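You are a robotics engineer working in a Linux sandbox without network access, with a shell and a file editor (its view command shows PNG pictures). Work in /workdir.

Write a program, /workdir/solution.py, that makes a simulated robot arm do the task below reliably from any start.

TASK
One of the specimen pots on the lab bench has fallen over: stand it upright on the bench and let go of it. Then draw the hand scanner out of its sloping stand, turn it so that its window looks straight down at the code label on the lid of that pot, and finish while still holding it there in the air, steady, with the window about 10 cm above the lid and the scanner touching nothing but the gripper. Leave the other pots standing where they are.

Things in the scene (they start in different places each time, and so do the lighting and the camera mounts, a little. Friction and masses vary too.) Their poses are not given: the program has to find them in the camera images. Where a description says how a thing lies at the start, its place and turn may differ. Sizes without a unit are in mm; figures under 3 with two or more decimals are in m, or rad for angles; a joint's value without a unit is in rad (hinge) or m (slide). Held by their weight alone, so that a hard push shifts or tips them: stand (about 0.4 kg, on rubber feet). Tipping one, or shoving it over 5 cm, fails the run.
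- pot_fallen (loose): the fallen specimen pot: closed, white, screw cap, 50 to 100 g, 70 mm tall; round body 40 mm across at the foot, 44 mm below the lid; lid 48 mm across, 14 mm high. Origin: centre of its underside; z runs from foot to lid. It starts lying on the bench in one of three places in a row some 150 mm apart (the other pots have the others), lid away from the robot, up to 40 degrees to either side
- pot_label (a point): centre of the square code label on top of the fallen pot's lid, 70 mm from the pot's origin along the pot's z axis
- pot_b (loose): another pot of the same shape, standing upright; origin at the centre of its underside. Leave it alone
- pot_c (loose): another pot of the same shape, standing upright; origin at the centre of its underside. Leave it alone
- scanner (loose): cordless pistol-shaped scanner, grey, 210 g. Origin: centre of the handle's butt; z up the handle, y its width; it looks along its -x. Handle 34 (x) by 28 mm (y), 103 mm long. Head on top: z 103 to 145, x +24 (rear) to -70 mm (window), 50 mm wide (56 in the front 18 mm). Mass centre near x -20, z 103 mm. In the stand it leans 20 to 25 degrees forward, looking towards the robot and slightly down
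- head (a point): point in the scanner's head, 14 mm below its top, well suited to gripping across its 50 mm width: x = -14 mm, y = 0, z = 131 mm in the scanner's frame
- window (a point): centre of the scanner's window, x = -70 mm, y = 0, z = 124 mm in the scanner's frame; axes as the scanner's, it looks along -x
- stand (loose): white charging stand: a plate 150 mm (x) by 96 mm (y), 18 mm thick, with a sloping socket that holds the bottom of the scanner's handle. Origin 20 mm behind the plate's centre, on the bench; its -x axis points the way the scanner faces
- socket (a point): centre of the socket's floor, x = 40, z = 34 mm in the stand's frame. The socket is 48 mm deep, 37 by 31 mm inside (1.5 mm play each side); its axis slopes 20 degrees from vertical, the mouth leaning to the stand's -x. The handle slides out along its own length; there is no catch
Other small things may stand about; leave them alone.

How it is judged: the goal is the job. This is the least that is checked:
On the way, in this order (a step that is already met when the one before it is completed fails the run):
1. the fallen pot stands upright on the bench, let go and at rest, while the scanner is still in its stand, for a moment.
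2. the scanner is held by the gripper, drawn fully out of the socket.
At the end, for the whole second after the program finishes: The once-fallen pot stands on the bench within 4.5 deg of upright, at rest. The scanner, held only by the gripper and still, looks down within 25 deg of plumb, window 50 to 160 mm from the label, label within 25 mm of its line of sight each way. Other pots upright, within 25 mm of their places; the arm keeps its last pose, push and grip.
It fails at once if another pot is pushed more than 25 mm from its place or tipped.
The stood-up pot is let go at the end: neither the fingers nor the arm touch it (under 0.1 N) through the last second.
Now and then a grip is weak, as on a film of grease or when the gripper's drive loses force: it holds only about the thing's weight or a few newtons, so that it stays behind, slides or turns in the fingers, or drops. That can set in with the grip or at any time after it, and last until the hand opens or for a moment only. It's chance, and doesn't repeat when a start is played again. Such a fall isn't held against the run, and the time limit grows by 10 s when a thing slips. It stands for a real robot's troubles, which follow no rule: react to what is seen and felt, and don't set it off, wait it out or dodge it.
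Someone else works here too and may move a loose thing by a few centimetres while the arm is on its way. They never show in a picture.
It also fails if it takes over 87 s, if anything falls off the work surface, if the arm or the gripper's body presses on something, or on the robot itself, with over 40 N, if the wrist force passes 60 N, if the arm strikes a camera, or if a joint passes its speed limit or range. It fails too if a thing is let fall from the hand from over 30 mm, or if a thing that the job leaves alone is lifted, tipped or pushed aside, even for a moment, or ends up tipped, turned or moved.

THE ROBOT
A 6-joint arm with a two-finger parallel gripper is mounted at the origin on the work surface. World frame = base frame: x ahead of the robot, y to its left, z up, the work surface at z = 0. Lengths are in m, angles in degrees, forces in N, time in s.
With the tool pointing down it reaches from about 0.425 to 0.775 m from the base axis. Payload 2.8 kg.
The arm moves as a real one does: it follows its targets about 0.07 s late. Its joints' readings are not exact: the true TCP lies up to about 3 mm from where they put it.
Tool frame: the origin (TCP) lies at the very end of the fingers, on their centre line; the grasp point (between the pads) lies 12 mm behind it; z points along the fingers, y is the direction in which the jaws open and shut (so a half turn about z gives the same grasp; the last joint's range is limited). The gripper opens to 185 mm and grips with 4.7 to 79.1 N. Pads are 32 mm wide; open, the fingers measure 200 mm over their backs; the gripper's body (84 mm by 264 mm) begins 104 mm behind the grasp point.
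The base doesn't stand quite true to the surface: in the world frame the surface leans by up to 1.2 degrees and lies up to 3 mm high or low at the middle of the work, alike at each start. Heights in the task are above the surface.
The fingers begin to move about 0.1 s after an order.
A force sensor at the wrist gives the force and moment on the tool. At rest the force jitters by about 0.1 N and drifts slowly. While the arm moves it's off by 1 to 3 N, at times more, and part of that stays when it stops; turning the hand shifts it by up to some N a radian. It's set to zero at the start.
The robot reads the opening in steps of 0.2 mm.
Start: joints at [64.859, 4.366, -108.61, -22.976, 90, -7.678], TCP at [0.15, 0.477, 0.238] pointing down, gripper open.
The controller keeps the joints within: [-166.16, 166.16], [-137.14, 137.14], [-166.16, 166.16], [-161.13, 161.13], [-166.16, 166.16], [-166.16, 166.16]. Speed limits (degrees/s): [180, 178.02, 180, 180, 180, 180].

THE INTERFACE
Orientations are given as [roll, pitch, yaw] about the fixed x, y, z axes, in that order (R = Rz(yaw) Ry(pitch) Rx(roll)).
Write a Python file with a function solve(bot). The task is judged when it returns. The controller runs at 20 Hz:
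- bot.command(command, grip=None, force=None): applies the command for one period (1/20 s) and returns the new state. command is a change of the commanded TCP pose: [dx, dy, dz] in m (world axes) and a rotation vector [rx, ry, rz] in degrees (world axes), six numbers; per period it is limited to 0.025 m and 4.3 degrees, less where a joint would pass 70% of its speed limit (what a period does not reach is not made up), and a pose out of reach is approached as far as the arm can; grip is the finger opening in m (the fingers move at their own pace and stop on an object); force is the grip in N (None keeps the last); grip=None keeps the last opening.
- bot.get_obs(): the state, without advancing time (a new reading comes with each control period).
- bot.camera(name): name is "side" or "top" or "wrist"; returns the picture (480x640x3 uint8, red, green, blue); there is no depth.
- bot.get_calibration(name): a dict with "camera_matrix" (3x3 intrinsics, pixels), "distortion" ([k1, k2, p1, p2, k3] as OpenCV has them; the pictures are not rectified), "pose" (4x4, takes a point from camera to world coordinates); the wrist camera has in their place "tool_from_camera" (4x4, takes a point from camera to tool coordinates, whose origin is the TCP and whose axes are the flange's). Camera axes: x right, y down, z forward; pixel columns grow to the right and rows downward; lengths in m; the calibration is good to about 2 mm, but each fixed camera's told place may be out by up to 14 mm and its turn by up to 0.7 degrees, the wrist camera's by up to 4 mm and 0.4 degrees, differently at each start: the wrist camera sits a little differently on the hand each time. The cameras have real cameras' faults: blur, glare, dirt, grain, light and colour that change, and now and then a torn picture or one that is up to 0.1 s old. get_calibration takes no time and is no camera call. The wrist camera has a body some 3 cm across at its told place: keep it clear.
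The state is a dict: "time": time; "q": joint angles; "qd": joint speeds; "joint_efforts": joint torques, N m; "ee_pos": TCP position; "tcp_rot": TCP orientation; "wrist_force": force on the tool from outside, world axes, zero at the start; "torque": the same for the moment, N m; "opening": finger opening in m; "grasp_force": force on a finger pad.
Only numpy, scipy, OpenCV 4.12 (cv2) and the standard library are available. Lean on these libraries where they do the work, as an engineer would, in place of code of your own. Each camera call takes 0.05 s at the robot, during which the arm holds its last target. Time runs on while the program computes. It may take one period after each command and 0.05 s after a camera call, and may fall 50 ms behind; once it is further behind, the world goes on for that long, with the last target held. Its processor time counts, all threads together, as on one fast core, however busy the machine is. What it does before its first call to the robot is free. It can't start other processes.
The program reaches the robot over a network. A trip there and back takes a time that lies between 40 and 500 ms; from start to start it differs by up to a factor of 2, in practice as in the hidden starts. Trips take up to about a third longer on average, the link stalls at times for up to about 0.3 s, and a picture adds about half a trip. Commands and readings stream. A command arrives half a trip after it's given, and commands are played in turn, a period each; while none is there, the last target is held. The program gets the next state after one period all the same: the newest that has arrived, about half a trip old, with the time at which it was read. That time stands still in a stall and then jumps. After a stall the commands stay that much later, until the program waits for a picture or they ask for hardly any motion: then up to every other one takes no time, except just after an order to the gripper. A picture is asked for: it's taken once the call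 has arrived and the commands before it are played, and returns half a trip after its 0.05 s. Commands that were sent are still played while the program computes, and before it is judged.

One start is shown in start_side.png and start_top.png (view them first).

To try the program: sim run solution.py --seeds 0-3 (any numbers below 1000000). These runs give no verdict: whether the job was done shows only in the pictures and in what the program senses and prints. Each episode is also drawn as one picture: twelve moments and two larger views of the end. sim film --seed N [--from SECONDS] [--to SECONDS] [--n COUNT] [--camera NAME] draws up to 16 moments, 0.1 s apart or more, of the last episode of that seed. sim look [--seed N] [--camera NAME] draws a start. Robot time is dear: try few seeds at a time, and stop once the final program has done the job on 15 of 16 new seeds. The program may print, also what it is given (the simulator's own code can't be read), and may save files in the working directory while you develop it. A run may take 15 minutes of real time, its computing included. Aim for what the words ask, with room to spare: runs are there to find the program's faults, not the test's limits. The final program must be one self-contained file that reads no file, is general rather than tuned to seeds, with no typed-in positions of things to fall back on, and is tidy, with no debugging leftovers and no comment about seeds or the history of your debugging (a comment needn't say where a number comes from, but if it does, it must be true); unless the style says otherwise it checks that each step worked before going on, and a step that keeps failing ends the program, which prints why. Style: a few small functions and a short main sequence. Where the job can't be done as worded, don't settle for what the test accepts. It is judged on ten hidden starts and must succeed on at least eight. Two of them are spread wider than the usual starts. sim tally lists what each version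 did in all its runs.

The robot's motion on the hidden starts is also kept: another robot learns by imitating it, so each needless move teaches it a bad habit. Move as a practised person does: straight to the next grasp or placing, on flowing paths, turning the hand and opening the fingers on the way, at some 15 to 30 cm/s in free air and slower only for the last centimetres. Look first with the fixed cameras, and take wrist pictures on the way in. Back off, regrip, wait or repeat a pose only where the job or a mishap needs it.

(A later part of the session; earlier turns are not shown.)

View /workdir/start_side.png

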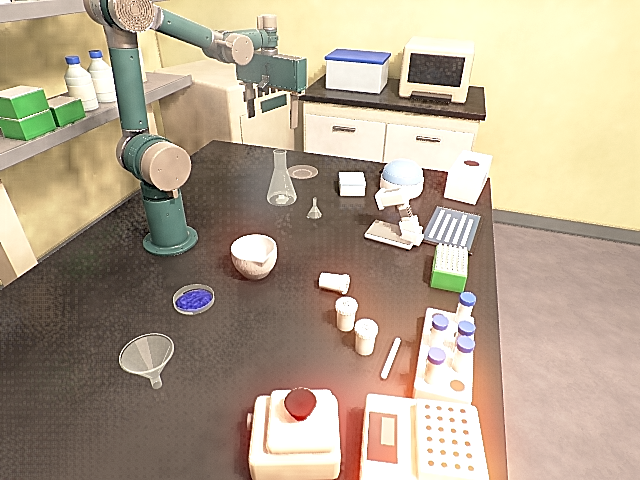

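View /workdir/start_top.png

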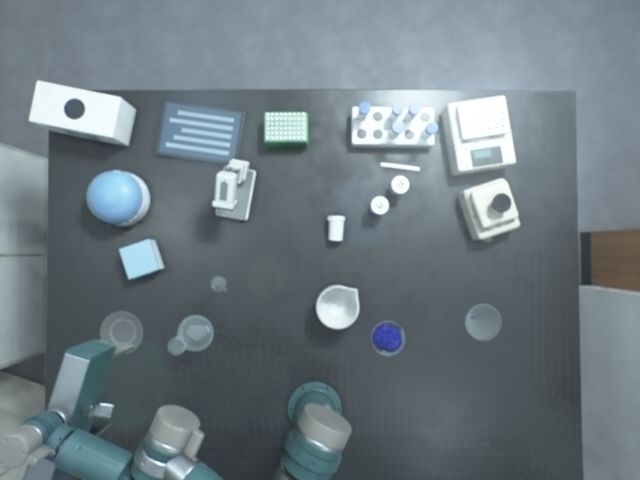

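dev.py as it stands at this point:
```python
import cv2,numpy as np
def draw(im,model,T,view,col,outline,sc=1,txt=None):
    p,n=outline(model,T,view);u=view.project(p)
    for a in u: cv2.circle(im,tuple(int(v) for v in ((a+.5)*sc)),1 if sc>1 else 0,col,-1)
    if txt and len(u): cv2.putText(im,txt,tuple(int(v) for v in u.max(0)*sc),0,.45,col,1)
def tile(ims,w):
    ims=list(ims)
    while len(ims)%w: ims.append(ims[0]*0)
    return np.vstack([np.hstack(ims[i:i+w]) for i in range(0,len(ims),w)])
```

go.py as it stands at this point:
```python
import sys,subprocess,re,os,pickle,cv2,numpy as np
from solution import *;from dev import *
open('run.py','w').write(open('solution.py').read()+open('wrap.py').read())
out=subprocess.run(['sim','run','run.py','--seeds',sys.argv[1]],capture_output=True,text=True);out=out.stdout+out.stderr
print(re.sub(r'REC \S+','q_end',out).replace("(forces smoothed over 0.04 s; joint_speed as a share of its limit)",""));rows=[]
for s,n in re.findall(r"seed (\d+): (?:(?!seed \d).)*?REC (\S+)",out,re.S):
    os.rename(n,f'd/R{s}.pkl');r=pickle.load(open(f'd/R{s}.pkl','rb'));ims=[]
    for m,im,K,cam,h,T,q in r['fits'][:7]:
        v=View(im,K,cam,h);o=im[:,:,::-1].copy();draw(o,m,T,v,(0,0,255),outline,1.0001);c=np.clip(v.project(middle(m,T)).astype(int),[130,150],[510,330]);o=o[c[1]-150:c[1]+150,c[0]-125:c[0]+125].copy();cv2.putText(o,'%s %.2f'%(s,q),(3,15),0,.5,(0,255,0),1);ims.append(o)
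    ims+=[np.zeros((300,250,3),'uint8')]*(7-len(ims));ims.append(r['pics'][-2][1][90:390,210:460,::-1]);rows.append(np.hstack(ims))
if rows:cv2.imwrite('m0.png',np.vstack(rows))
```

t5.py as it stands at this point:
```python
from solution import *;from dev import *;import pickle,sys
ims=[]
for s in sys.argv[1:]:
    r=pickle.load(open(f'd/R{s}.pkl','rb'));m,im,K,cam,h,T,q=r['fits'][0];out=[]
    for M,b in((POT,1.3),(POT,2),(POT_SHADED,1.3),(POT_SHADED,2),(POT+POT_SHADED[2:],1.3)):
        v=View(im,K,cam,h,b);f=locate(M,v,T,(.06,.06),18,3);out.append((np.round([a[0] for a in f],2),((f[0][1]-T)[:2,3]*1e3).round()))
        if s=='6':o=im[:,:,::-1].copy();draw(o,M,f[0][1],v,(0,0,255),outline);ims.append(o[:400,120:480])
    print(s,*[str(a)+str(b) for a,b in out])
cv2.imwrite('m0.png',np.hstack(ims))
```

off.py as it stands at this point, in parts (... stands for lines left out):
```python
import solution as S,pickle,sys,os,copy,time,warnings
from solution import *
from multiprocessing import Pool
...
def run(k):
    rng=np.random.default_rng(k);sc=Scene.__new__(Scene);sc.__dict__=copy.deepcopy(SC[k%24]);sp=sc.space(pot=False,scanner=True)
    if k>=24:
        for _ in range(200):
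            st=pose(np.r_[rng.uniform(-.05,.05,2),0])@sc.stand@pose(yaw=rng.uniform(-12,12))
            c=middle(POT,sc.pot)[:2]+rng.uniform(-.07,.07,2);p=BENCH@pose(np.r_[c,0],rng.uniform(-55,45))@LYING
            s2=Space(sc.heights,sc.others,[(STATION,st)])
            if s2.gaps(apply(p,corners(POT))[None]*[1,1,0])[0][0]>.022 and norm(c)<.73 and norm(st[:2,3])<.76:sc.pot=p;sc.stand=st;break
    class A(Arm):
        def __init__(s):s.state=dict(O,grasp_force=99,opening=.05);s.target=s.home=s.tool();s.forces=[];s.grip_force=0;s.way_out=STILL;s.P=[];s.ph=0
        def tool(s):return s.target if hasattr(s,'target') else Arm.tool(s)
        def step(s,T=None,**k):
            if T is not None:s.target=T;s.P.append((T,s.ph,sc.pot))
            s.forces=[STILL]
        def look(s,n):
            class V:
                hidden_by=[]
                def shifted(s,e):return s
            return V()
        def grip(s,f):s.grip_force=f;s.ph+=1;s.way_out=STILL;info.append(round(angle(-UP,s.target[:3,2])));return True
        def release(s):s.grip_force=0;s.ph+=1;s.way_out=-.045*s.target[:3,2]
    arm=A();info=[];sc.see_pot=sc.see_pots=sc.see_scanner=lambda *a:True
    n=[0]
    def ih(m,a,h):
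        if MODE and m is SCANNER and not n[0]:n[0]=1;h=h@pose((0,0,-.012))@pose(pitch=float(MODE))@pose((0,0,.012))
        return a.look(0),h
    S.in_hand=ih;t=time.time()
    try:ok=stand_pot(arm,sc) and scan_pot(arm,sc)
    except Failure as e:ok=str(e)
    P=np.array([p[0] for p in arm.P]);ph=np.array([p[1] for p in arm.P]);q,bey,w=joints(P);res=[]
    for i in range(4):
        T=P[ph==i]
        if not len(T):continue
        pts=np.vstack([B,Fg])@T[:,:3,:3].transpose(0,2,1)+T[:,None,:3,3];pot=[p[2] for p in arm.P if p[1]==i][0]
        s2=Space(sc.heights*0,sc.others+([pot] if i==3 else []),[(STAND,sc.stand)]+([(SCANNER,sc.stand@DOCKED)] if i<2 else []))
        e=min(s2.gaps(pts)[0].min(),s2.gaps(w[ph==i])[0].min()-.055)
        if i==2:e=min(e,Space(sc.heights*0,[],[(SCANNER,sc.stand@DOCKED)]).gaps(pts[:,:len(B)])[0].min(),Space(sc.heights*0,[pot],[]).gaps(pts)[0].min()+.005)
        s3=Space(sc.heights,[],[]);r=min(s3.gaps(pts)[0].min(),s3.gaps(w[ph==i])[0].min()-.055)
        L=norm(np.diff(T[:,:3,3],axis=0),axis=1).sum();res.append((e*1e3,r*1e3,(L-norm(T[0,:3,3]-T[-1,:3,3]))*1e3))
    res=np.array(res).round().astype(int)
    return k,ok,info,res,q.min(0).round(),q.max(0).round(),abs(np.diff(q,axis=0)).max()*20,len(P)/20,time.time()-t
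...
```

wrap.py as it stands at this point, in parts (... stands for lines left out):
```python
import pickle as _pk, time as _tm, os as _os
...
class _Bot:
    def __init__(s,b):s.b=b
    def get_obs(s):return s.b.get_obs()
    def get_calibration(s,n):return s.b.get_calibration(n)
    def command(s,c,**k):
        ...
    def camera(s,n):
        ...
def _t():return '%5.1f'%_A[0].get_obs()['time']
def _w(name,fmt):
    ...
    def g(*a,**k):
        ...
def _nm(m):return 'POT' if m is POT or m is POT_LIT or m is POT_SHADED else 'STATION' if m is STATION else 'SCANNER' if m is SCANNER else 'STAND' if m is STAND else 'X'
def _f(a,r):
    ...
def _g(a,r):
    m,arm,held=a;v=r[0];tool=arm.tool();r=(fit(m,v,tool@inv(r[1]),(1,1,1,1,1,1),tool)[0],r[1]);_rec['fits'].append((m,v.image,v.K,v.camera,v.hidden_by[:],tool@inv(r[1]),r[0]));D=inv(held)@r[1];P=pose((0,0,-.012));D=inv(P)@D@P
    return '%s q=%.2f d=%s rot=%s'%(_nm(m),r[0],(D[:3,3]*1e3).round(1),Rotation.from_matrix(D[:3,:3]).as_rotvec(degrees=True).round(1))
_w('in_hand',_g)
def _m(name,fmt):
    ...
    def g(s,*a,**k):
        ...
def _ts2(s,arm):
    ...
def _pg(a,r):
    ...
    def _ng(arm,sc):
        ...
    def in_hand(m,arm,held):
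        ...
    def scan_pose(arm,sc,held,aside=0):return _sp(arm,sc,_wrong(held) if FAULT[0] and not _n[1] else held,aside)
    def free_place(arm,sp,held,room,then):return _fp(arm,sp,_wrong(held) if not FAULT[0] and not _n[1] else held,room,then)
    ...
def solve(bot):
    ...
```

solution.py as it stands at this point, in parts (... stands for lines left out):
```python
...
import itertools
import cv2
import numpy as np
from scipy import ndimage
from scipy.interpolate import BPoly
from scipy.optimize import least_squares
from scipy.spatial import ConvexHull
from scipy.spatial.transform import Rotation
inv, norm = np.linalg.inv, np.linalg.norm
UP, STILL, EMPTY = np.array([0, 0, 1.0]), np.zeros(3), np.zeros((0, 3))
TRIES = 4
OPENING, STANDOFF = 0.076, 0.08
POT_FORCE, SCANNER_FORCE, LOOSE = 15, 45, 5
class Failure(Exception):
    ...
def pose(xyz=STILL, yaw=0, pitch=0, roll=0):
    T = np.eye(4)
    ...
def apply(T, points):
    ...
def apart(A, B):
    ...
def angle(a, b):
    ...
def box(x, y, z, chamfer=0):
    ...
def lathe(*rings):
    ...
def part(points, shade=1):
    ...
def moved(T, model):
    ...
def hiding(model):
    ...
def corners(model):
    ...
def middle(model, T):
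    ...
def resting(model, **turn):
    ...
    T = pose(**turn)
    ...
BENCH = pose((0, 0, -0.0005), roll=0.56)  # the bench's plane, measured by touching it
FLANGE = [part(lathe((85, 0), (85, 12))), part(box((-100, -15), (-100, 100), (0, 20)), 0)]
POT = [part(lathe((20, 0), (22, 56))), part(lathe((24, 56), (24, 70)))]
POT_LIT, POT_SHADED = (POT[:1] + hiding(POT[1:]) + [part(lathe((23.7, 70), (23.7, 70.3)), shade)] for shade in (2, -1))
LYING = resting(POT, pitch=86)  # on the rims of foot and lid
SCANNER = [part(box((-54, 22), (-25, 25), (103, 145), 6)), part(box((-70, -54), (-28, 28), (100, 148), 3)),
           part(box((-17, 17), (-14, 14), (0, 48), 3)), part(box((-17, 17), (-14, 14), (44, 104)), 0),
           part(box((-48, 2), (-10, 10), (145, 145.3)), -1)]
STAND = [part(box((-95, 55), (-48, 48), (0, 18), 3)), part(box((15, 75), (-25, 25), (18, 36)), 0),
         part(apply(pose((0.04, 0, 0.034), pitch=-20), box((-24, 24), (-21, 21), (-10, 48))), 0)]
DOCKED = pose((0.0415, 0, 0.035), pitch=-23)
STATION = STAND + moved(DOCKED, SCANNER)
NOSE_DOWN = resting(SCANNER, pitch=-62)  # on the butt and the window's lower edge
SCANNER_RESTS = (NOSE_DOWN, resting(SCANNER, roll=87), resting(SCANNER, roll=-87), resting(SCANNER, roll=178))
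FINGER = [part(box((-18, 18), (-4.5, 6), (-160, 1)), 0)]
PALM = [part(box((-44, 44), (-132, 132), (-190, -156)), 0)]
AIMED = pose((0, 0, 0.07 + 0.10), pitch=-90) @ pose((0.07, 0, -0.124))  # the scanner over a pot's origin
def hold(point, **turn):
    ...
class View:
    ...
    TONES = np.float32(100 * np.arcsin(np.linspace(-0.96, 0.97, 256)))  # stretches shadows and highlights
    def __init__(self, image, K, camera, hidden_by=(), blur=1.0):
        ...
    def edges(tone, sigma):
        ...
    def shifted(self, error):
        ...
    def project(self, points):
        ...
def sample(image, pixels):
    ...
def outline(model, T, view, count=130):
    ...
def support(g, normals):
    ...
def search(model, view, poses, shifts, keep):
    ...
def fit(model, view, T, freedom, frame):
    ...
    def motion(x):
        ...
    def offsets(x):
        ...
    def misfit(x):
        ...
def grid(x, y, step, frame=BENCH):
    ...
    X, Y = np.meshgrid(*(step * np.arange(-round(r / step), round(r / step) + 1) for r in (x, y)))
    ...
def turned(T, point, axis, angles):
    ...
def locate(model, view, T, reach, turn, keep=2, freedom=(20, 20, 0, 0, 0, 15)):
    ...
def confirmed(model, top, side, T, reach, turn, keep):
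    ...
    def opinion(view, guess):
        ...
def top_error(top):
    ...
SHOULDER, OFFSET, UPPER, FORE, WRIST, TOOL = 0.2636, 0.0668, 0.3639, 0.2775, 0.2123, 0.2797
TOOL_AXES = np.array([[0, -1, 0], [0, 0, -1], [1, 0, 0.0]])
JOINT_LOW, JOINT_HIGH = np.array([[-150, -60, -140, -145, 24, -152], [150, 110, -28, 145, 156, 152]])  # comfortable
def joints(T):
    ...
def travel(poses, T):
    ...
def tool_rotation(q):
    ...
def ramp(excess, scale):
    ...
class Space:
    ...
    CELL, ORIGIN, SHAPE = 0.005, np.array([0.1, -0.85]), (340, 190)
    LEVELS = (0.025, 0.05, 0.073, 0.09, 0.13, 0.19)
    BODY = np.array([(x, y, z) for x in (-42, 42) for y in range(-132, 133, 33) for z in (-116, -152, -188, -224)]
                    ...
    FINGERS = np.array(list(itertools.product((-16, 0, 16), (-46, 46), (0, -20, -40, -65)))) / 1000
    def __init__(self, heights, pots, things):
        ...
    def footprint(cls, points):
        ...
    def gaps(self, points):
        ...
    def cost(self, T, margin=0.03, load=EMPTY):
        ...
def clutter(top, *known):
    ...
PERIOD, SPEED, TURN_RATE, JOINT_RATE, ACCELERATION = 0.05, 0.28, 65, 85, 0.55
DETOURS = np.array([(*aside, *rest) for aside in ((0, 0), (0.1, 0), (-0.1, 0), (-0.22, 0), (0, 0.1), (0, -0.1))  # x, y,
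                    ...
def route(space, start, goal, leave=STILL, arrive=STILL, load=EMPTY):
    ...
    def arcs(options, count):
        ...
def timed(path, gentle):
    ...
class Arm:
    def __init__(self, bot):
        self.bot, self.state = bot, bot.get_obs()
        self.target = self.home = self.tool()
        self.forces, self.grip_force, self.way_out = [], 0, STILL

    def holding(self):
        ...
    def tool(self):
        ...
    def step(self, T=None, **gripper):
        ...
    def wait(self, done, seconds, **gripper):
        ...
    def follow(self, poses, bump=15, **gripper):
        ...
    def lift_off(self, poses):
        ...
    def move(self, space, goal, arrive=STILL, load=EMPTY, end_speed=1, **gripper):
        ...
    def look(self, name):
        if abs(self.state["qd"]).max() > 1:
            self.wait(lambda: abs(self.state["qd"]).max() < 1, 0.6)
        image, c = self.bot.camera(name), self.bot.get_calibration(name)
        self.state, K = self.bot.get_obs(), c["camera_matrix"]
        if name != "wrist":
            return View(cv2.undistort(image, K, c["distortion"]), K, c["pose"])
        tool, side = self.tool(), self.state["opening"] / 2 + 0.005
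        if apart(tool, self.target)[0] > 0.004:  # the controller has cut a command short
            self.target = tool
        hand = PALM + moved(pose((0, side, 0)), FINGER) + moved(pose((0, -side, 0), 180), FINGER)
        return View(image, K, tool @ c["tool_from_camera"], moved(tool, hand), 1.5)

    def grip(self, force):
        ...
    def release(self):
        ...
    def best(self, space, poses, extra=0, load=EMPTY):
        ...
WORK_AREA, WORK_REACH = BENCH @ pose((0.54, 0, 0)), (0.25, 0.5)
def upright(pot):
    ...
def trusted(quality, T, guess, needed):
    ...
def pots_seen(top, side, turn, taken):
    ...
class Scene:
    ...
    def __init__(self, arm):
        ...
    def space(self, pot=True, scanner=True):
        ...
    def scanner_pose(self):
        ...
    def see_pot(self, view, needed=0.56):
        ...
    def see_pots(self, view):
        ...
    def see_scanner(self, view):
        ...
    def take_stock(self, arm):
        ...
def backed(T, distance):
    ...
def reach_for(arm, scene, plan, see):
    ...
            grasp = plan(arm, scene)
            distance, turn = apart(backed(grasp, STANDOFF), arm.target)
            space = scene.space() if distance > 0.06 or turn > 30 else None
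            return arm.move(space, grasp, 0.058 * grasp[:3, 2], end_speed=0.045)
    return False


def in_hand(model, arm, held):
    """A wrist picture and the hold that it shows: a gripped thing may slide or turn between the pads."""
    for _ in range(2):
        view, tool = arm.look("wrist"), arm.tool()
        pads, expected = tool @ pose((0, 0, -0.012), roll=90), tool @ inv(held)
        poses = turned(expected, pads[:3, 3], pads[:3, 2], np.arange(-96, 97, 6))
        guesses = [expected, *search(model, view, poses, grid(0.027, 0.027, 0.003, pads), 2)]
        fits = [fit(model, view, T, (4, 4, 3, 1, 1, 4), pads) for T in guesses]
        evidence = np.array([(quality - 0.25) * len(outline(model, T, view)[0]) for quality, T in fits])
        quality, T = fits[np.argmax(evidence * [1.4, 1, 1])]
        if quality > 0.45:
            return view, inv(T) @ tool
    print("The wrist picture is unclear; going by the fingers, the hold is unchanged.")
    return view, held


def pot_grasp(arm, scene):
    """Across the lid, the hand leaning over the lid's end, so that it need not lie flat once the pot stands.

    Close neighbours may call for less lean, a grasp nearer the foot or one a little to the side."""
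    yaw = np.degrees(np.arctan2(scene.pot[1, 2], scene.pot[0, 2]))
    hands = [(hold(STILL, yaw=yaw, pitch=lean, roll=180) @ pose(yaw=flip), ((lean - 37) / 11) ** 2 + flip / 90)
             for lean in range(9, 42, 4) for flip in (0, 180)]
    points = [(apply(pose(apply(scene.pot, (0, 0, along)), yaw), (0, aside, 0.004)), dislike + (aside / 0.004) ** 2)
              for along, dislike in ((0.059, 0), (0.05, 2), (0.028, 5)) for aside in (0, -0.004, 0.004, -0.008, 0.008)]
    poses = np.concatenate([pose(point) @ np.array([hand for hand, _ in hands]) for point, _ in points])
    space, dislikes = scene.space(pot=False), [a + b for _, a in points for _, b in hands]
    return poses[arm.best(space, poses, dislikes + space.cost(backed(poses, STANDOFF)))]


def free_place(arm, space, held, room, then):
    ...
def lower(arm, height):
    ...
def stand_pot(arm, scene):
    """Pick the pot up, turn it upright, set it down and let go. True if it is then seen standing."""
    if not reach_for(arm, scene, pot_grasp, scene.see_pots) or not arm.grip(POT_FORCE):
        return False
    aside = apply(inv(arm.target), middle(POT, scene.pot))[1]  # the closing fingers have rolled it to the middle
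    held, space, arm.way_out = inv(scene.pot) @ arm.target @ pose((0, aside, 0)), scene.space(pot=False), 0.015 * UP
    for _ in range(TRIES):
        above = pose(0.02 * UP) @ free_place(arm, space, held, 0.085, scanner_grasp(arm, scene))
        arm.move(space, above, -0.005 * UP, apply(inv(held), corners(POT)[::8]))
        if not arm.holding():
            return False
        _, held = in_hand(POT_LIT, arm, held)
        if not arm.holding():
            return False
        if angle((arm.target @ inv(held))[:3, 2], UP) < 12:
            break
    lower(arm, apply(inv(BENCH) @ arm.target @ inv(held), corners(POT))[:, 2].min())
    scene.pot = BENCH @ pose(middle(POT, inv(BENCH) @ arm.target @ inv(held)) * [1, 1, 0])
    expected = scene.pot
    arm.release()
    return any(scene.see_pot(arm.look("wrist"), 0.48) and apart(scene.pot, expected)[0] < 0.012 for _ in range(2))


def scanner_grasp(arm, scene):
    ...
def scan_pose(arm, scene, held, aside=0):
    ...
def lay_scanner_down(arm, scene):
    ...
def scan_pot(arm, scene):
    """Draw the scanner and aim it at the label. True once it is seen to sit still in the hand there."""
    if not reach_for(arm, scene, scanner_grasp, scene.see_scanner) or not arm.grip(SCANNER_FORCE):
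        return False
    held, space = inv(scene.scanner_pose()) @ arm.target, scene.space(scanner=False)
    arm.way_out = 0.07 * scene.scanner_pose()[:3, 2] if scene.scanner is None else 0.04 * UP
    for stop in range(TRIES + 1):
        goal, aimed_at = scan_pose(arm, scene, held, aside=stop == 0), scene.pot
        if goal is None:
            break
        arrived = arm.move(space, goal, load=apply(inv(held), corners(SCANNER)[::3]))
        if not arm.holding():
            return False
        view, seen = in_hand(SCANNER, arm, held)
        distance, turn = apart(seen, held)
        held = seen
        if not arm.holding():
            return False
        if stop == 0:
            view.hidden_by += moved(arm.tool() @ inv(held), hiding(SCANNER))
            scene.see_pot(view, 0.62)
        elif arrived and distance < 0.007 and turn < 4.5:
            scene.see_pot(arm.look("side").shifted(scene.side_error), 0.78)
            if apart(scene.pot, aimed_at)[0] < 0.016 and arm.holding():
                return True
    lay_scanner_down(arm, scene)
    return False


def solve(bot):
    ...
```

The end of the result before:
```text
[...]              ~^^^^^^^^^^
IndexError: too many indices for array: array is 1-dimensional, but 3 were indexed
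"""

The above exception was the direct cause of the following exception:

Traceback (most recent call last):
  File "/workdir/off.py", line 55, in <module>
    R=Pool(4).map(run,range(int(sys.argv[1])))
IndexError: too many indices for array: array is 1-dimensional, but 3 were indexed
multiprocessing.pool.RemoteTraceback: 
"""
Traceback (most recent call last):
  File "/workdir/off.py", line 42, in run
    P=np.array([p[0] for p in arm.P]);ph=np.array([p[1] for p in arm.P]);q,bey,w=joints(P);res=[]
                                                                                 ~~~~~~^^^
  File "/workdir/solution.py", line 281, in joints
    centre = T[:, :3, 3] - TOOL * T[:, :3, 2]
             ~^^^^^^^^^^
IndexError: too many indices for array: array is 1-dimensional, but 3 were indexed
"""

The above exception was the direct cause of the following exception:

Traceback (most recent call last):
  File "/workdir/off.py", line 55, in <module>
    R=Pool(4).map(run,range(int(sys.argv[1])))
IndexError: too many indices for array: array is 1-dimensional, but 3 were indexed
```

```bash
cd /workdir; export OMP_NUM_THREADS=1 OPENBLAS_NUM_THREADS=1; sed -i 's/^    P=np.array(\[p\[0\] for p in arm.P\])/    arm.P=arm.P or [(arm.target,0,sc.pot)]*2\n&/' off.py; python3 off.py 192 | tail -22; python3 off.py 48 55 | tail -8;python3 off.py 48 25 | tail -8; python3 - <<'E'
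from solution import *;from dev import *;import pickle
ims=[]
for s in (27,26):
    r=pickle.load(open(f'd/R{s}.pkl','rb'))
    for m,im,K,cam,h,T,q in [f for f in r['fits'] if len(f[0])==5]:
        v=View(im,K,cam,h);o=im[:,:,::-1].copy();draw(o,m,T,v,(0,0,255),outline,1.0001);cv2.putText(o,'%.2f'%q,(125,20),0,.6,(0,255,0),2);ims.append(o[:420,120:480])
cv2.imwrite('m0.png',tile(ims,5))
E
```

View /workdir/m0.png

```text
65 True [37, 17] exact [ 9  9 19 45] rough [121  55  56  56] [ -58.   -5. -123.  -44.   40. -128.] [ 65.  45. -37.  25. 134.  96.] 73 16.95
75 True [21, 22] exact [100  20  18  44] rough [-1  0 12 97] [ -31.  -12. -128.  -58.   30.  -49.] [ 65.  58. -52.  25.  98. 128.] 68 19.65
76 True [21, 12] exact [76 65 26 44] rough [-15 -15  22  63] [ -61.  -10. -124.  -59.   26. -130.] [ 65.  62. -24.  23. 141. 111.] 85 18.85
99 True [9, 22] exact [111  21  16  45] rough [-10 -10   3  91] [ -37.  -15. -130.  -50.   20.  -23.] [ 65.  63. -36.  50. 101. 147.] 71 19.8
103 True [9, 22] exact [25 17 17 43] rough [ 7 -3 -9 75] [ -24.    0. -111.  -53.   46. -153.] [ 65.  67. -38.  52. 158.  75.] 78 17.6
109 True [37, 17] exact [29 27  9 45] rough [75 75 67 67] [ -13.    1. -127.  -60.   40.   -8.] [ 65.  44. -48.  18. 105. 116.] 73 16.3
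115 True [13, 22] exact [167  31  11  43] rough [18 13 12 81] [ -57.  -34. -138.  -56.   25.  -34.] [ 65.  50. -42.  31.  91. 146.] 76 20.0
120 True [33, 17] exact [11 11 26 45] rough [ 33  30  30 140] [ -28.   -6. -122.  -59.   40. -130.] [ 65.  62. -24.  37. 138.  84.] 85 16.45
123 True [9, 17] exact [111  23  15  45] rough [-10 -10   3  89] [ -37.  -15. -130.  -52.   20.  -23.] [ 65.  63. -34.  44.  96. 147.] 70 19.6
129 True [9, 12] exact [ 9  8  5 45] rough [-5 -5 22 69] [ -25.    2. -110.  -60.   35. -153.] [ 65.  58. -27.  44. 157.  80.] 79 17.15
132 True [9, 7] exact [75 54 23 46] rough [-5 -5  1  1] [ -24.    3. -124.  -84.   31. -153.] [ 65.  62. -34.  34. 158.  76.] 82 17.05
142 True [9, 17] exact [31 22 22 44] rough [ -5  -5  14 105] [ -53.    3. -132.  -67.   40. -160.] [ 65.  58. -49.  41. 149.  83.] 83 17.3
147 True [9, 12] exact [109  15  12  44] rough [-10 -10   4  89] [ -38.  -16. -131.  -42.   20.  -26.] [ 65.  62. -33.  46.  96. 147.] 71 20.1
163 True [41, 22] exact [65 65 26 45] rough [-18 -18  27  88] [ -75.  -14. -128.  -62.   46. -123.] [ 65.  49. -57.  17. 131.  78.] 60 19.0
165 True [9, 22] exact [42 53 19 43] rough [-6 -6 35 45] [ -23.    1. -111.  -60.   46. -153.] [ 65.  59. -34.  49. 158.  72.] 79 17.65
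171 True [21, 17] exact [99 17 16 45] rough [-19 -19  21  79] [ -35.  -14. -128.  -58.   26.  -36.] [ 65.  58. -45.  15.  99. 114.] 76 19.6
179 True [13, 17] exact [41 11 11 42] rough [ 12   2  -8 127] [ -34.   -7. -140.  -70.   87. -147.] [ 65.  56. -52.  43. 155.  33.] 83 17.5
189 True [25, 22] exact [37 86 26 44] rough [-11  -9  23  84] [ -16.   -1. -111.  -61.   30.   -8.] [ 65.  62. -29.  22. 105. 114.] 85 17.2
Counter({'True': 191, 'there is no room for the hand': 1}) Counter({37: 44, 33: 31, 41: 24, 29: 20, 25: 18, 17: 18, 21: 17, 9: 14, 13: 5}) time 16.891145833333336 cpu 1.1943583178023498
extra path [[117.  81. 246. 141.]
 [142. 219. 319. 231.]
 [188. 494. 446. 272.]]
12 False [17, 22] exact [40 51 26 44] rough [-1 -1 36 27] [ -27.    3. -134.  -70.   39. -129.] [ 65.  57. -36.  26. 157. 114.] 80 19.4
30 False [9, 22] exact [25 11  8 30] rough [73 32 31 52] [ -23.    1. -133.  -62.   39. -150.] [ 65.  48. -25.  46. 159. 118.] 79 18.9
31 there is no room for the hand [] exact [316] rough [109] [  65.    4. -109.  -23.   90.   -8.] [  65.    4. -109.  -23.   90.   -8.] 0 0.1
Counter({'False': 47, 'there is no room for the hand': 1}) Counter({37: 10, 41: 7, 21: 6, 29: 6, 33: 5, 25: 4, 17: 4, 13: 3, 9: 2}) time 18.57708333333333 cpu 1.2919558087984722
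extra path [[120.   84.  244.  389. ]
 [138.8 168.6 339.2 529. ]
 [169.  403.  413.  757. ]]
12 True [17, 22] exact [40 51 26 44] rough [-1 -1 36 36] [ -27.    3. -110.  -43.   23. -129.] [ 65.  57. -36.  26. 157. 121.] 80 17.2
30 True [9, 22] exact [25 11  8 43] rough [ 73  32  31 105] [ -23.    1. -116.  -47.   25. -150.] [ 65.  48. -25.  46. 159. 129.] 79 16.25
31 there is no room for the hand [] exact [316] rough [109] [  65.    4. -109.  -23.   90.   -8.] [  65.    4. -109.  -23.   90.   -8.] 0 0.1
Counter({'True': 46, 'there is no room for the hand': 1, 'False': 1}) Counter({37: 10, 41: 7, 21: 6, 29: 6, 33: 5, 25: 4, 17: 4, 13: 3, 9: 2}) time 16.945833333333333 cpu 1.156012624502182
extra path [[120.   84.  244.  141. ]
 [138.8 168.6 339.2 210.2]
 [169.  403.  413.  367. ]]
```

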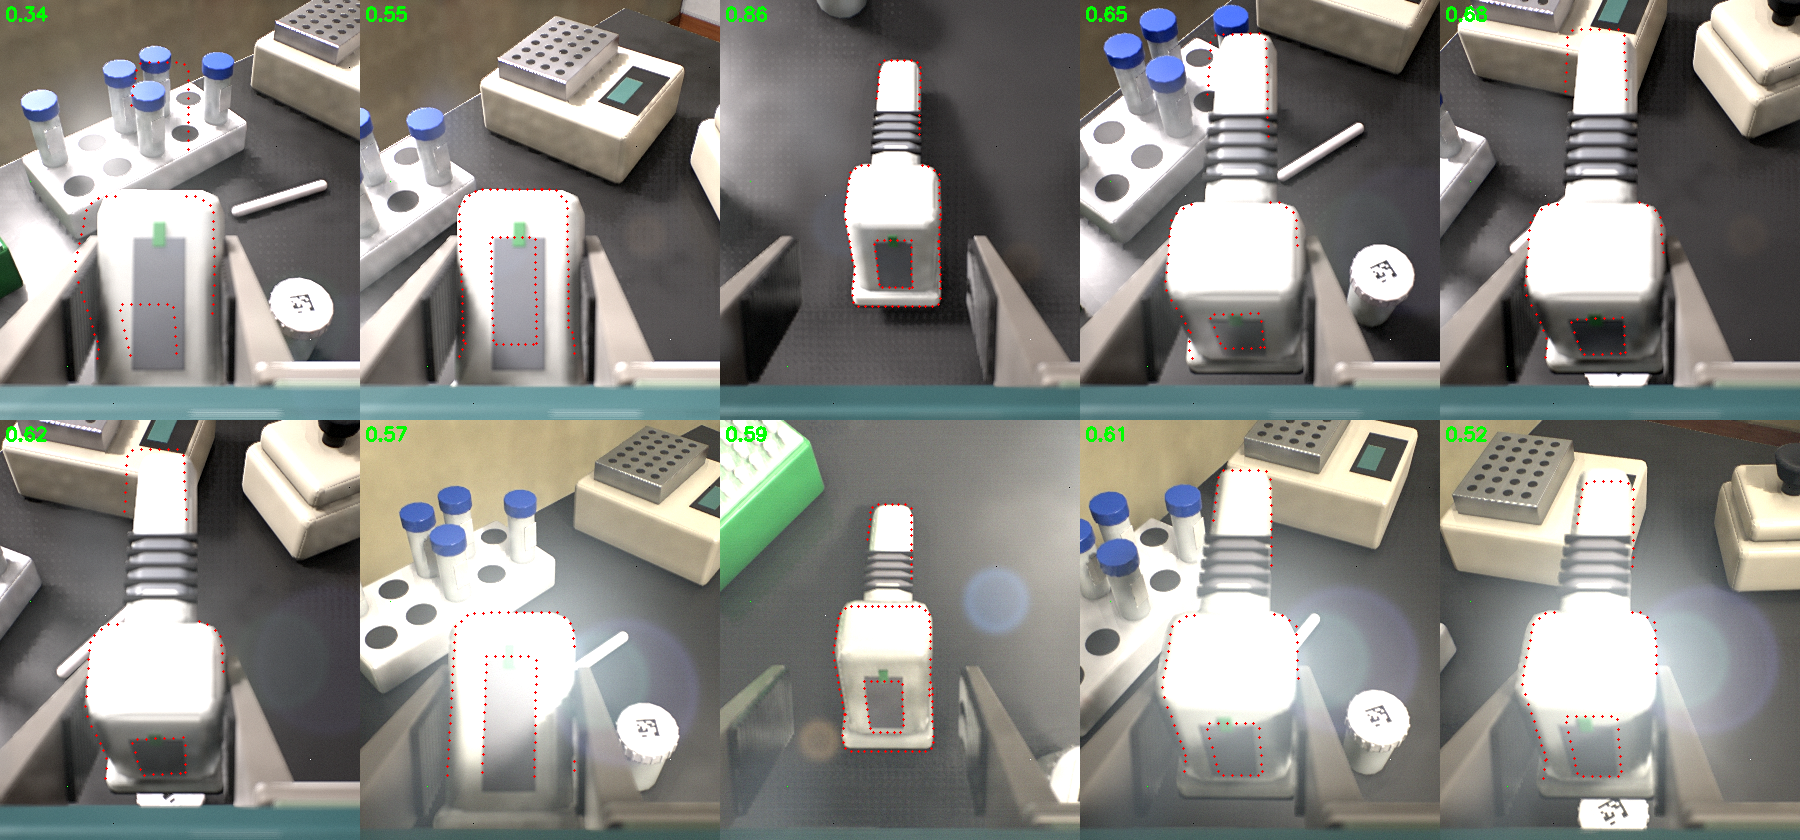

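```bash
cd /workdir; python3 - <<'E'
s=open('solution.py').read()
def rep(a,b):
    global s
    assert a in s,a
    s=s.replace(a,b)
a=s.index("def in_hand(");b=s.index("def pot_grasp(")
s=s[:a]+'''def in_hand(model, arm, held):
    """A wrist picture and the hold that it shows (None if unclear): a thing may slide or turn between the pads."""
    view, tool = arm.look("wrist"), arm.tool()
    pads, expected = tool @ pose((0, 0, -0.012), roll=90), tool @ inv(held)
    slight, wide = (np.vstack([grid(r, r, 0.003, pads) + y * tool[:3, 1] for y in (-0.003, 0, 0.003)]) for r in (0.003, 0.027))
    poses = turned(expected, pads[:3, 3], pads[:3, 2], np.arange(-96, 97, 6))
    guesses = [*search(model, view, [expected], slight, 1), *search(model, view, poses, wide, 2)]
    fits = [fit(model, view, T, (4, 4, 3, 1, 1, 4), pads) for T in guesses]
    evidence = np.array([(quality - 0.25) * len(outline(model, T, view)[0]) for quality, T in fits])
    quality, T = fits[np.argmax(evidence * [1.4, 1, 1])]
    if not trusted(quality, T, expected, 0.53):
        return view, None
    aside = apply(inv(tool) @ T @ held, (0, 0, -0.012))[1]  # the fingers centre it, so this is the camera's own error
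    arm.camera_aside -= aside
    return view, inv(T) @ tool @ pose((0, aside, 0))


'''+s[b:]
rep('tool @ c["tool_from_camera"]','tool @ pose((0, self.camera_aside, 0)) @ c["tool_from_camera"]')
rep("        self.forces, self.grip_force, self.way_out = [], 0, STILL\n","        self.forces, self.grip_force, self.way_out, self.camera_aside = [], 0, STILL, 0\n")
rep('''        _, held = in_hand(POT_LIT, arm, held)
''','''        _, seen = in_hand(POT_LIT, arm, held)
        held = held if seen is None else seen
''')
rep('''        distance, turn = apart(seen, held)
        held = seen
''','''        distance, turn = (np.inf, np.inf) if seen is None else apart(seen, held)
        held = held if seen is None else seen
''')
open('solution.py','w').write(s)
w=open('wrap.py').read()
w=w.replace("    m,arm,held=a;v=r[0];","    m,arm,held=a;v=r[0]\n    if r[1] is None:_rec['fits'].append((m,v.image,v.K,v.camera,v.hidden_by[:],arm.tool()@inv(held),0));return 'None'\n    ").replace("'%s q=%.2f d=%s rot=%s'%(_nm(m),","'%s cam=%.1f q=%.2f d=%s rot=%s'%(_nm(m),arm.camera_aside*1e3,")
open('wrap.py','w').write(w)
E
sed -i 's/s.grip_force=0;s.way_out=STILL;s.P/s.camera_aside=0;&/' off.py; F="other\|pot_grasp"; python3 go.py 27-34 | grep -v "$F"
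```

View /workdir/m0.png

```text
seed 27: ran (24.57 s, 2.01 s of it while the program computed)
  peaks : {'wrist_N': 14.37, 'joint_speed': 0.47}; upsets: ['pot_fallen was moved 32 mm at 3.5 s']
  printed:
      5.1 locate POT q=[0.93, 0.74] shift=[-24.  10.   0.] turn=1.1
      6.7 grip True open=47.7 F=15.0 lean=29
     10.3 in_hand POT cam=-3.8 q=0.82 d=[ 1.3 -0.1 -1.4] rot=[-0.7 -1.8 -2.8]
     11.3 follow STOP left=8.1mm dF=[-2.4  0.4  9.1] open=47.7 F=15.0
     12.0 locate POT q=[0.4, 0.19] shift=[3. 3. 0.] turn=0.0
     12.0 locate POT q=[0.4, 0.23] shift=[ 0. -3. -0.] turn=0.0
     15.5 locate STATION q=[0.54, 0.36] shift=[ 4. -4. -0.] turn=0.0
     17.0 grip True open=49.7 F=45.0 lean=12
     20.7 in_hand SCANNER cam=-3.7 q=0.65 d=[ 2.8  0.1 -5.4] rot=[0.6 0.6 0.1]
     20.7 locate POT q=[0.91, 0.0] shift=[2. 2. 0.] turn=6.4
     22.5 in_hand SCANNER cam=-3.8 q=0.70 d=[-0.2  0.   0.3] rot=[-0.   0.3  0. ]
     22.8 locate side q=0.95 [-0.  3.]
    Done: the pot stands and the scanner is held over its label.
    q_end [   5.   14. -127.  -44.   35.   98.]
seed 28: ran (28.37 s, 3.02 s of it while the program computed)
  peaks : {'wrist_N': 8.55, 'joint_speed': 0.47}
  printed:
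      6.0 locate POT q=[0.83, 0.32] shift=[-4. -9. -0.] turn=1.5
      7.6 grip True open=47.7 F=15.0 lean=29
     11.0 in_hand POT cam=-0.1 q=0.79 d=[ 2.1  0.2 -6.8] rot=[ 0.9 -1.7  3.4]
     12.2 follow STOP left=5.5mm dF=[-1.8  1.2  8.7] open=47.7 F=15.0
     12.7 locate POT q=[0.65, 0.22] shift=[ 0. -3. -0.] turn=2.8
     12.7 locate POT q=[0.75, 0.26] shift=[-0. -3. -0.] turn=5.0
     16.9 locate STATION q=[0.8, 0.45] shift=[ 4. -8. -4.] turn=1.2
     18.5 grip True open=49.7 F=45.0 lean=21
     22.2 in_hand SCANNER cam=1.8 q=0.47 d=[ 3.3  0.  -8.9] rot=[ 0.3 -0.7 -0.3]
     22.2 locate POT q=[0.83, 0.22] shift=[ 0. -5. -0.] turn=6.1
     23.8 in_hand SCANNER cam=5.9 q=0.59 d=[  8.4  -0.8 -22.4] rot=[ -1.8 -20.4  -1. ]
     25.4 in_hand SCANNER cam=6.0 q=0.70 d=[-0.3 -0.   2.3] rot=[ 0.1 -2.  -0.2]
     25.5 locate side q=0.96 [ 5. 17.]
     26.6 in_hand SCANNER cam=6.0 q=0.71 d=[-0.2 -0.   0.3] rot=[ 0.3 -1.1  0.1]
     26.8 locate side q=0.96 [ 0. -0.]
    Done: the pot stands and the scanner is held over its label.
    q_end [ -21.   15. -106.  -37.   69.   67.]
seed 29: ran (25.69 s, 2.45 s of it while the program computed)
  peaks : {'wrist_N': 10.32, 'joint_speed': 0.43}
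  printed:
      5.5 locate POT q=[0.87, 0.28] shift=[-5. -6. -0.] turn=0.5
      7.2 grip True open=47.7 F=15.0 lean=37
     10.9 in_hand POT cam=-1.6 q=0.93 d=[-2.2  0.   4.7] rot=[-0.  -0.6 -0.3]
     12.1 follow STOP left=7.8mm dF=[-1.3  1.   7.3] open=47.7 F=15.0
     12.8 locate POT q=[0.88, 0.28] shift=[ 1. -1. -0.] turn=0.3
     16.6 locate STATION q=[0.91, 0.5] shift=[ 1. -7. -0.] turn=0.8
     18.3 grip True open=49.7 F=45.0 lean=16
     21.9 in_hand SCANNER cam=-1.1 q=0.66 d=[0.4 0.  0.2] rot=[0.2 1.1 0.3]
     21.9 locate POT q=[0.91, 0.36] shift=[-1. -0. -0.] turn=7.7
     23.7 in_hand SCANNER cam=-0.5 q=0.65 d=[ 0.2 -0.  -3.3] rot=[-0.2 -0.3 -0.2]
     23.9 locate side q=0.90 [1. 3.]
    Done: the pot stands and the scanner is held over its label.
    q_end [   8.   15. -124.  -46.   39.   95.]
seed 30: ran (24.93 s, 2.62 s of it while the program computed)
  peaks : {'wrist_N': 10.61, 'joint_speed': 0.34}
  printed:
      5.3 locate POT q=[0.9, 0.39] shift=[ 1. -8. -0.] turn=1.0
      6.9 grip True open=47.7 F=15.0 lean=41
     10.8 in_hand POT cam=-1.1 q=0.71 d=[ 0.1 -0.  -1.4] rot=[-0.3 -0.6 -0.4]
     12.2 follow STOP left=4.7mm dF=[-1.7  1.   8.7] open=47.7 F=15.0
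     12.8 locate POT q=[0.52, 0.43] shift=[ 1. -0. -0.] turn=3.5
     12.8 locate POT q=[0.65, 0.38] shift=[0. 1. 0.] turn=0.2
     16.3 locate STATION q=[0.85, 0.31] shift=[ 3. -4. -2.] turn=0.7
     17.9 grip True open=49.7 F=45.0 lean=22
     21.3 in_hand SCANNER cam=-0.6 q=0.68 d=[ 2.7 -0.  -5.2] rot=[-0.3 -0.3 -0.4]
     21.3 locate POT q=[0.68, 0.47] shift=[ 1. -1. -0.] turn=6.4
     21.3 locate POT q=[0.8, 0.35] shift=[ 1. -1. -0.] turn=2.8
     23.1 in_hand SCANNER cam=0.0 q=0.60 d=[ 1.2 -0.  -3.3] rot=[-0.1 -1.1  0. ]
     23.2 locate side q=0.97 [-4.  5.]
    Done: the pot stands and the scanner is held over its label.
    q_end [   5.   12. -125.  -46.   45.   89.]
seed 31: ran (24.67 s, 2.42 s of it while the program computed)
  peaks : {'wrist_N': 9.18, 'joint_speed': 0.45}; upsets: ['pot_fallen was moved 18 mm at 3.9 s']
  printed:
      5.4 locate POT q=[0.91, 0.32] shift=[-6. 10.  0.] turn=1.0
      7.0 grip True open=42.3 F=15.0 lean=17
     10.9 in_hand POT cam=-3.9 q=0.77 d=[ 0.4 -0.  -2.9] rot=[-0.4 -1.1 -1.8]
     12.0 follow STOP left=7.1mm dF=[-1.1 -0.2  4.3] open=42.3 F=14.9
     12.8 locate POT q=[0.81, 0.34] shift=[0. 2. 0.] turn=5.8
     16.7 locate STATION q=[0.71, 0.51] shift=[-6. -4. -0.] turn=0.5
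     18.3 grip True open=49.7 F=45.0 lean=17
     21.2 in_hand SCANNER cam=-4.2 q=0.65 d=[-0.8  0.  -1.9] rot=[-0.1  0.8 -0.5]
     21.2 locate POT q=[0.81, 0.0] shift=[-1. -3. -0.] turn=9.0
     22.9 in_hand SCANNER cam=-4.3 q=0.57 d=[ 0.2  0.  -0.5] rot=[ 0.3 -0.3 -0.1]
     23.0 locate side q=0.95 [6. 2.]
    Done: the pot stands and the scanner is held over its label.
    q_end [ 26.  35. -98. -48.  39.  83.]
seed 32: ran (25.22 s, 2.48 s of it while the program computed)
  peaks : {'wrist_N': 7.78, 'joint_speed': 0.47}
  printed:
      5.9 locate POT q=[0.92, 0.3] shift=[-7. -2. -0.] turn=0.2
      7.6 grip True open=47.7 F=15.0 lean=21
     11.0 in_hand POT cam=-0.5 q=0.80 d=[-0.1  0.  -1.9] rot=[ 0.1 -8.5 -0.1]
     12.2 follow STOP left=6.5mm dF=[-0.7  1.7  7.2] open=47.7 F=15.0
     12.8 locate POT q=[0.79, 0.27] shift=[5. 5. 0.] turn=0.5
     16.5 locate STATION q=[0.71, 0.47] shift=[-4. -4. -0.] turn=0.0
     18.1 grip True open=49.7 F=44.9 lean=22
     21.6 in_hand SCANNER cam=-0.1 q=0.61 d=[ 2.1 -0.1 -3. ] rot=[-0.9  0.2 -0.7]
     21.6 locate POT q=[0.94, 0.32] shift=[3. 2. 0.] turn=2.6
     23.3 in_hand SCANNER cam=-0.1 q=0.66 d=[-0.2  0.   0.8] rot=[-0.2 -0.8 -0. ]
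     23.4 locate side q=0.68 [ 6. -4.]
     23.5 locate side q=0.78 [ 6. -5.]
    Done: the pot stands and the scanner is held over its label.
    q_end [  -7.   28. -105.  -50.   45.   80.]
seed 33: ran (23.48 s, 2.65 s of it while the program computed)
  peaks : {'wrist_N': 4.98, 'joint_speed': 0.44}; upsets: ['pot_fallen was moved 18 mm at 4.0 s']
  printed:
      5.3 locate POT q=[0.61, 0.39] shift=[16.  3.  0.] turn=1.5
      5.4 locate POT q=[0.65, 0.28] shift=[17.  3.  0.] turn=1.0
      5.4 locate POT q=[0.61, 0.31] shift=[16.  3.  0.] turn=1.5
      7.0 grip True open=47.7 F=15.0 lean=17
     10.5 in_hand POT cam=-1.4 q=0.80 d=[ 0.3  0.  -0.5] rot=[ 0.2 -1.7  0.5]
     11.2 follow STOP left=10.8mm dF=[-1.1 -0.2  4.8] open=47.7 F=14.9
     11.8 locate POT q=[0.74, 0.23] shift=[1. 6. 0.] turn=0.6
     15.3 locate STATION q=[0.74, 0.41] shift=[-2.  1. -5.] turn=0.7
     16.9 grip True open=49.7 F=44.9 lean=21
     19.9 in_hand SCANNER cam=-0.9 q=0.69 d=[ 0.8  0.  -1.4] rot=[ 0.9  0.6 -0.7]
     19.9 locate POT q=[0.88, 0.29] shift=[ 4. -8. -0.] turn=0.2
     21.7 in_hand SCANNER cam=-1.0 q=0.64 d=[ 0.3  0.  -0.8] rot=[ 0.5 -0.1 -0.6]
     21.9 locate side q=0.88 [ 1. -1.]
    Done: the pot stands and the scanner is held over its label.
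    q_end [  18.   36. -104.  -68.   47.   65.]
seed 34: ran (25.88 s, 2.27 s of it while the program computed)
  peaks : {'wrist_N': 11.63, 'joint_speed': 0.43}
  printed:
      5.3 locate POT q=[0.89, 0.52] shift=[-5. -4. -0.] turn=0.9
      6.9 grip True open=47.7 F=15.0 lean=41
     10.3 in_hand POT cam=-0.1 q=0.89 d=[-1.5 -0.   3.1] rot=[ 0.1 -0.6  0.2]
     11.6 follow STOP left=6.3mm dF=[-2.  -0.4  8.3] open=47.7 F=15.0
     12.3 locate POT q=[0.8, 0.06] shift=[ 1. -0. -0.] turn=2.8
     15.9 locate STATION q=[0.89, 0.47] shift=[-1. -4. -0.] turn=0.7
     17.5 grip True open=49.7 F=45.0 lean=22
     18.0 follow held open=49.9 F=5.0
     18.9 grip True open=49.7 F=45.0 lean=22
     22.2 in_hand SCANNER cam=0.9 q=0.68 d=[ 1.5 -0.  -2.2] rot=[-0.2  0.5  0.2]
     22.2 locate POT q=[0.89, 0.28] shift=[2. 6. 0.] turn=11.3
     23.9 in_hand SCANNER cam=0.5 q=0.74 d=[-0.5  0.   1. ] rot=[ 0.1 -0.1 -0.5]
     24.1 locate side q=0.97 [1. 0.]
    Done: the pot stands and the scanner is held over its label.
    q_end [   2.   11. -125.  -44.   44.   93.]
seed 27 drawn, picture: /workdir/pics/film_71_27.png
seed 28 drawn, picture: /workdir/pics/film_71_28.png
seed 29 drawn, picture: /workdir/pics/film_71_29.png
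seed 30 drawn, picture: /workdir/pics/film_71_30.png
seed 31 drawn, picture: /workdir/pics/film_71_31.png
seed 32 drawn, picture: /workdir/pics/film_71_32.png
seed 33 drawn, picture: /workdir/pics/film_71_33.png
seed 34 drawn, picture: /workdir/pics/film_71_34.png
8 run
```

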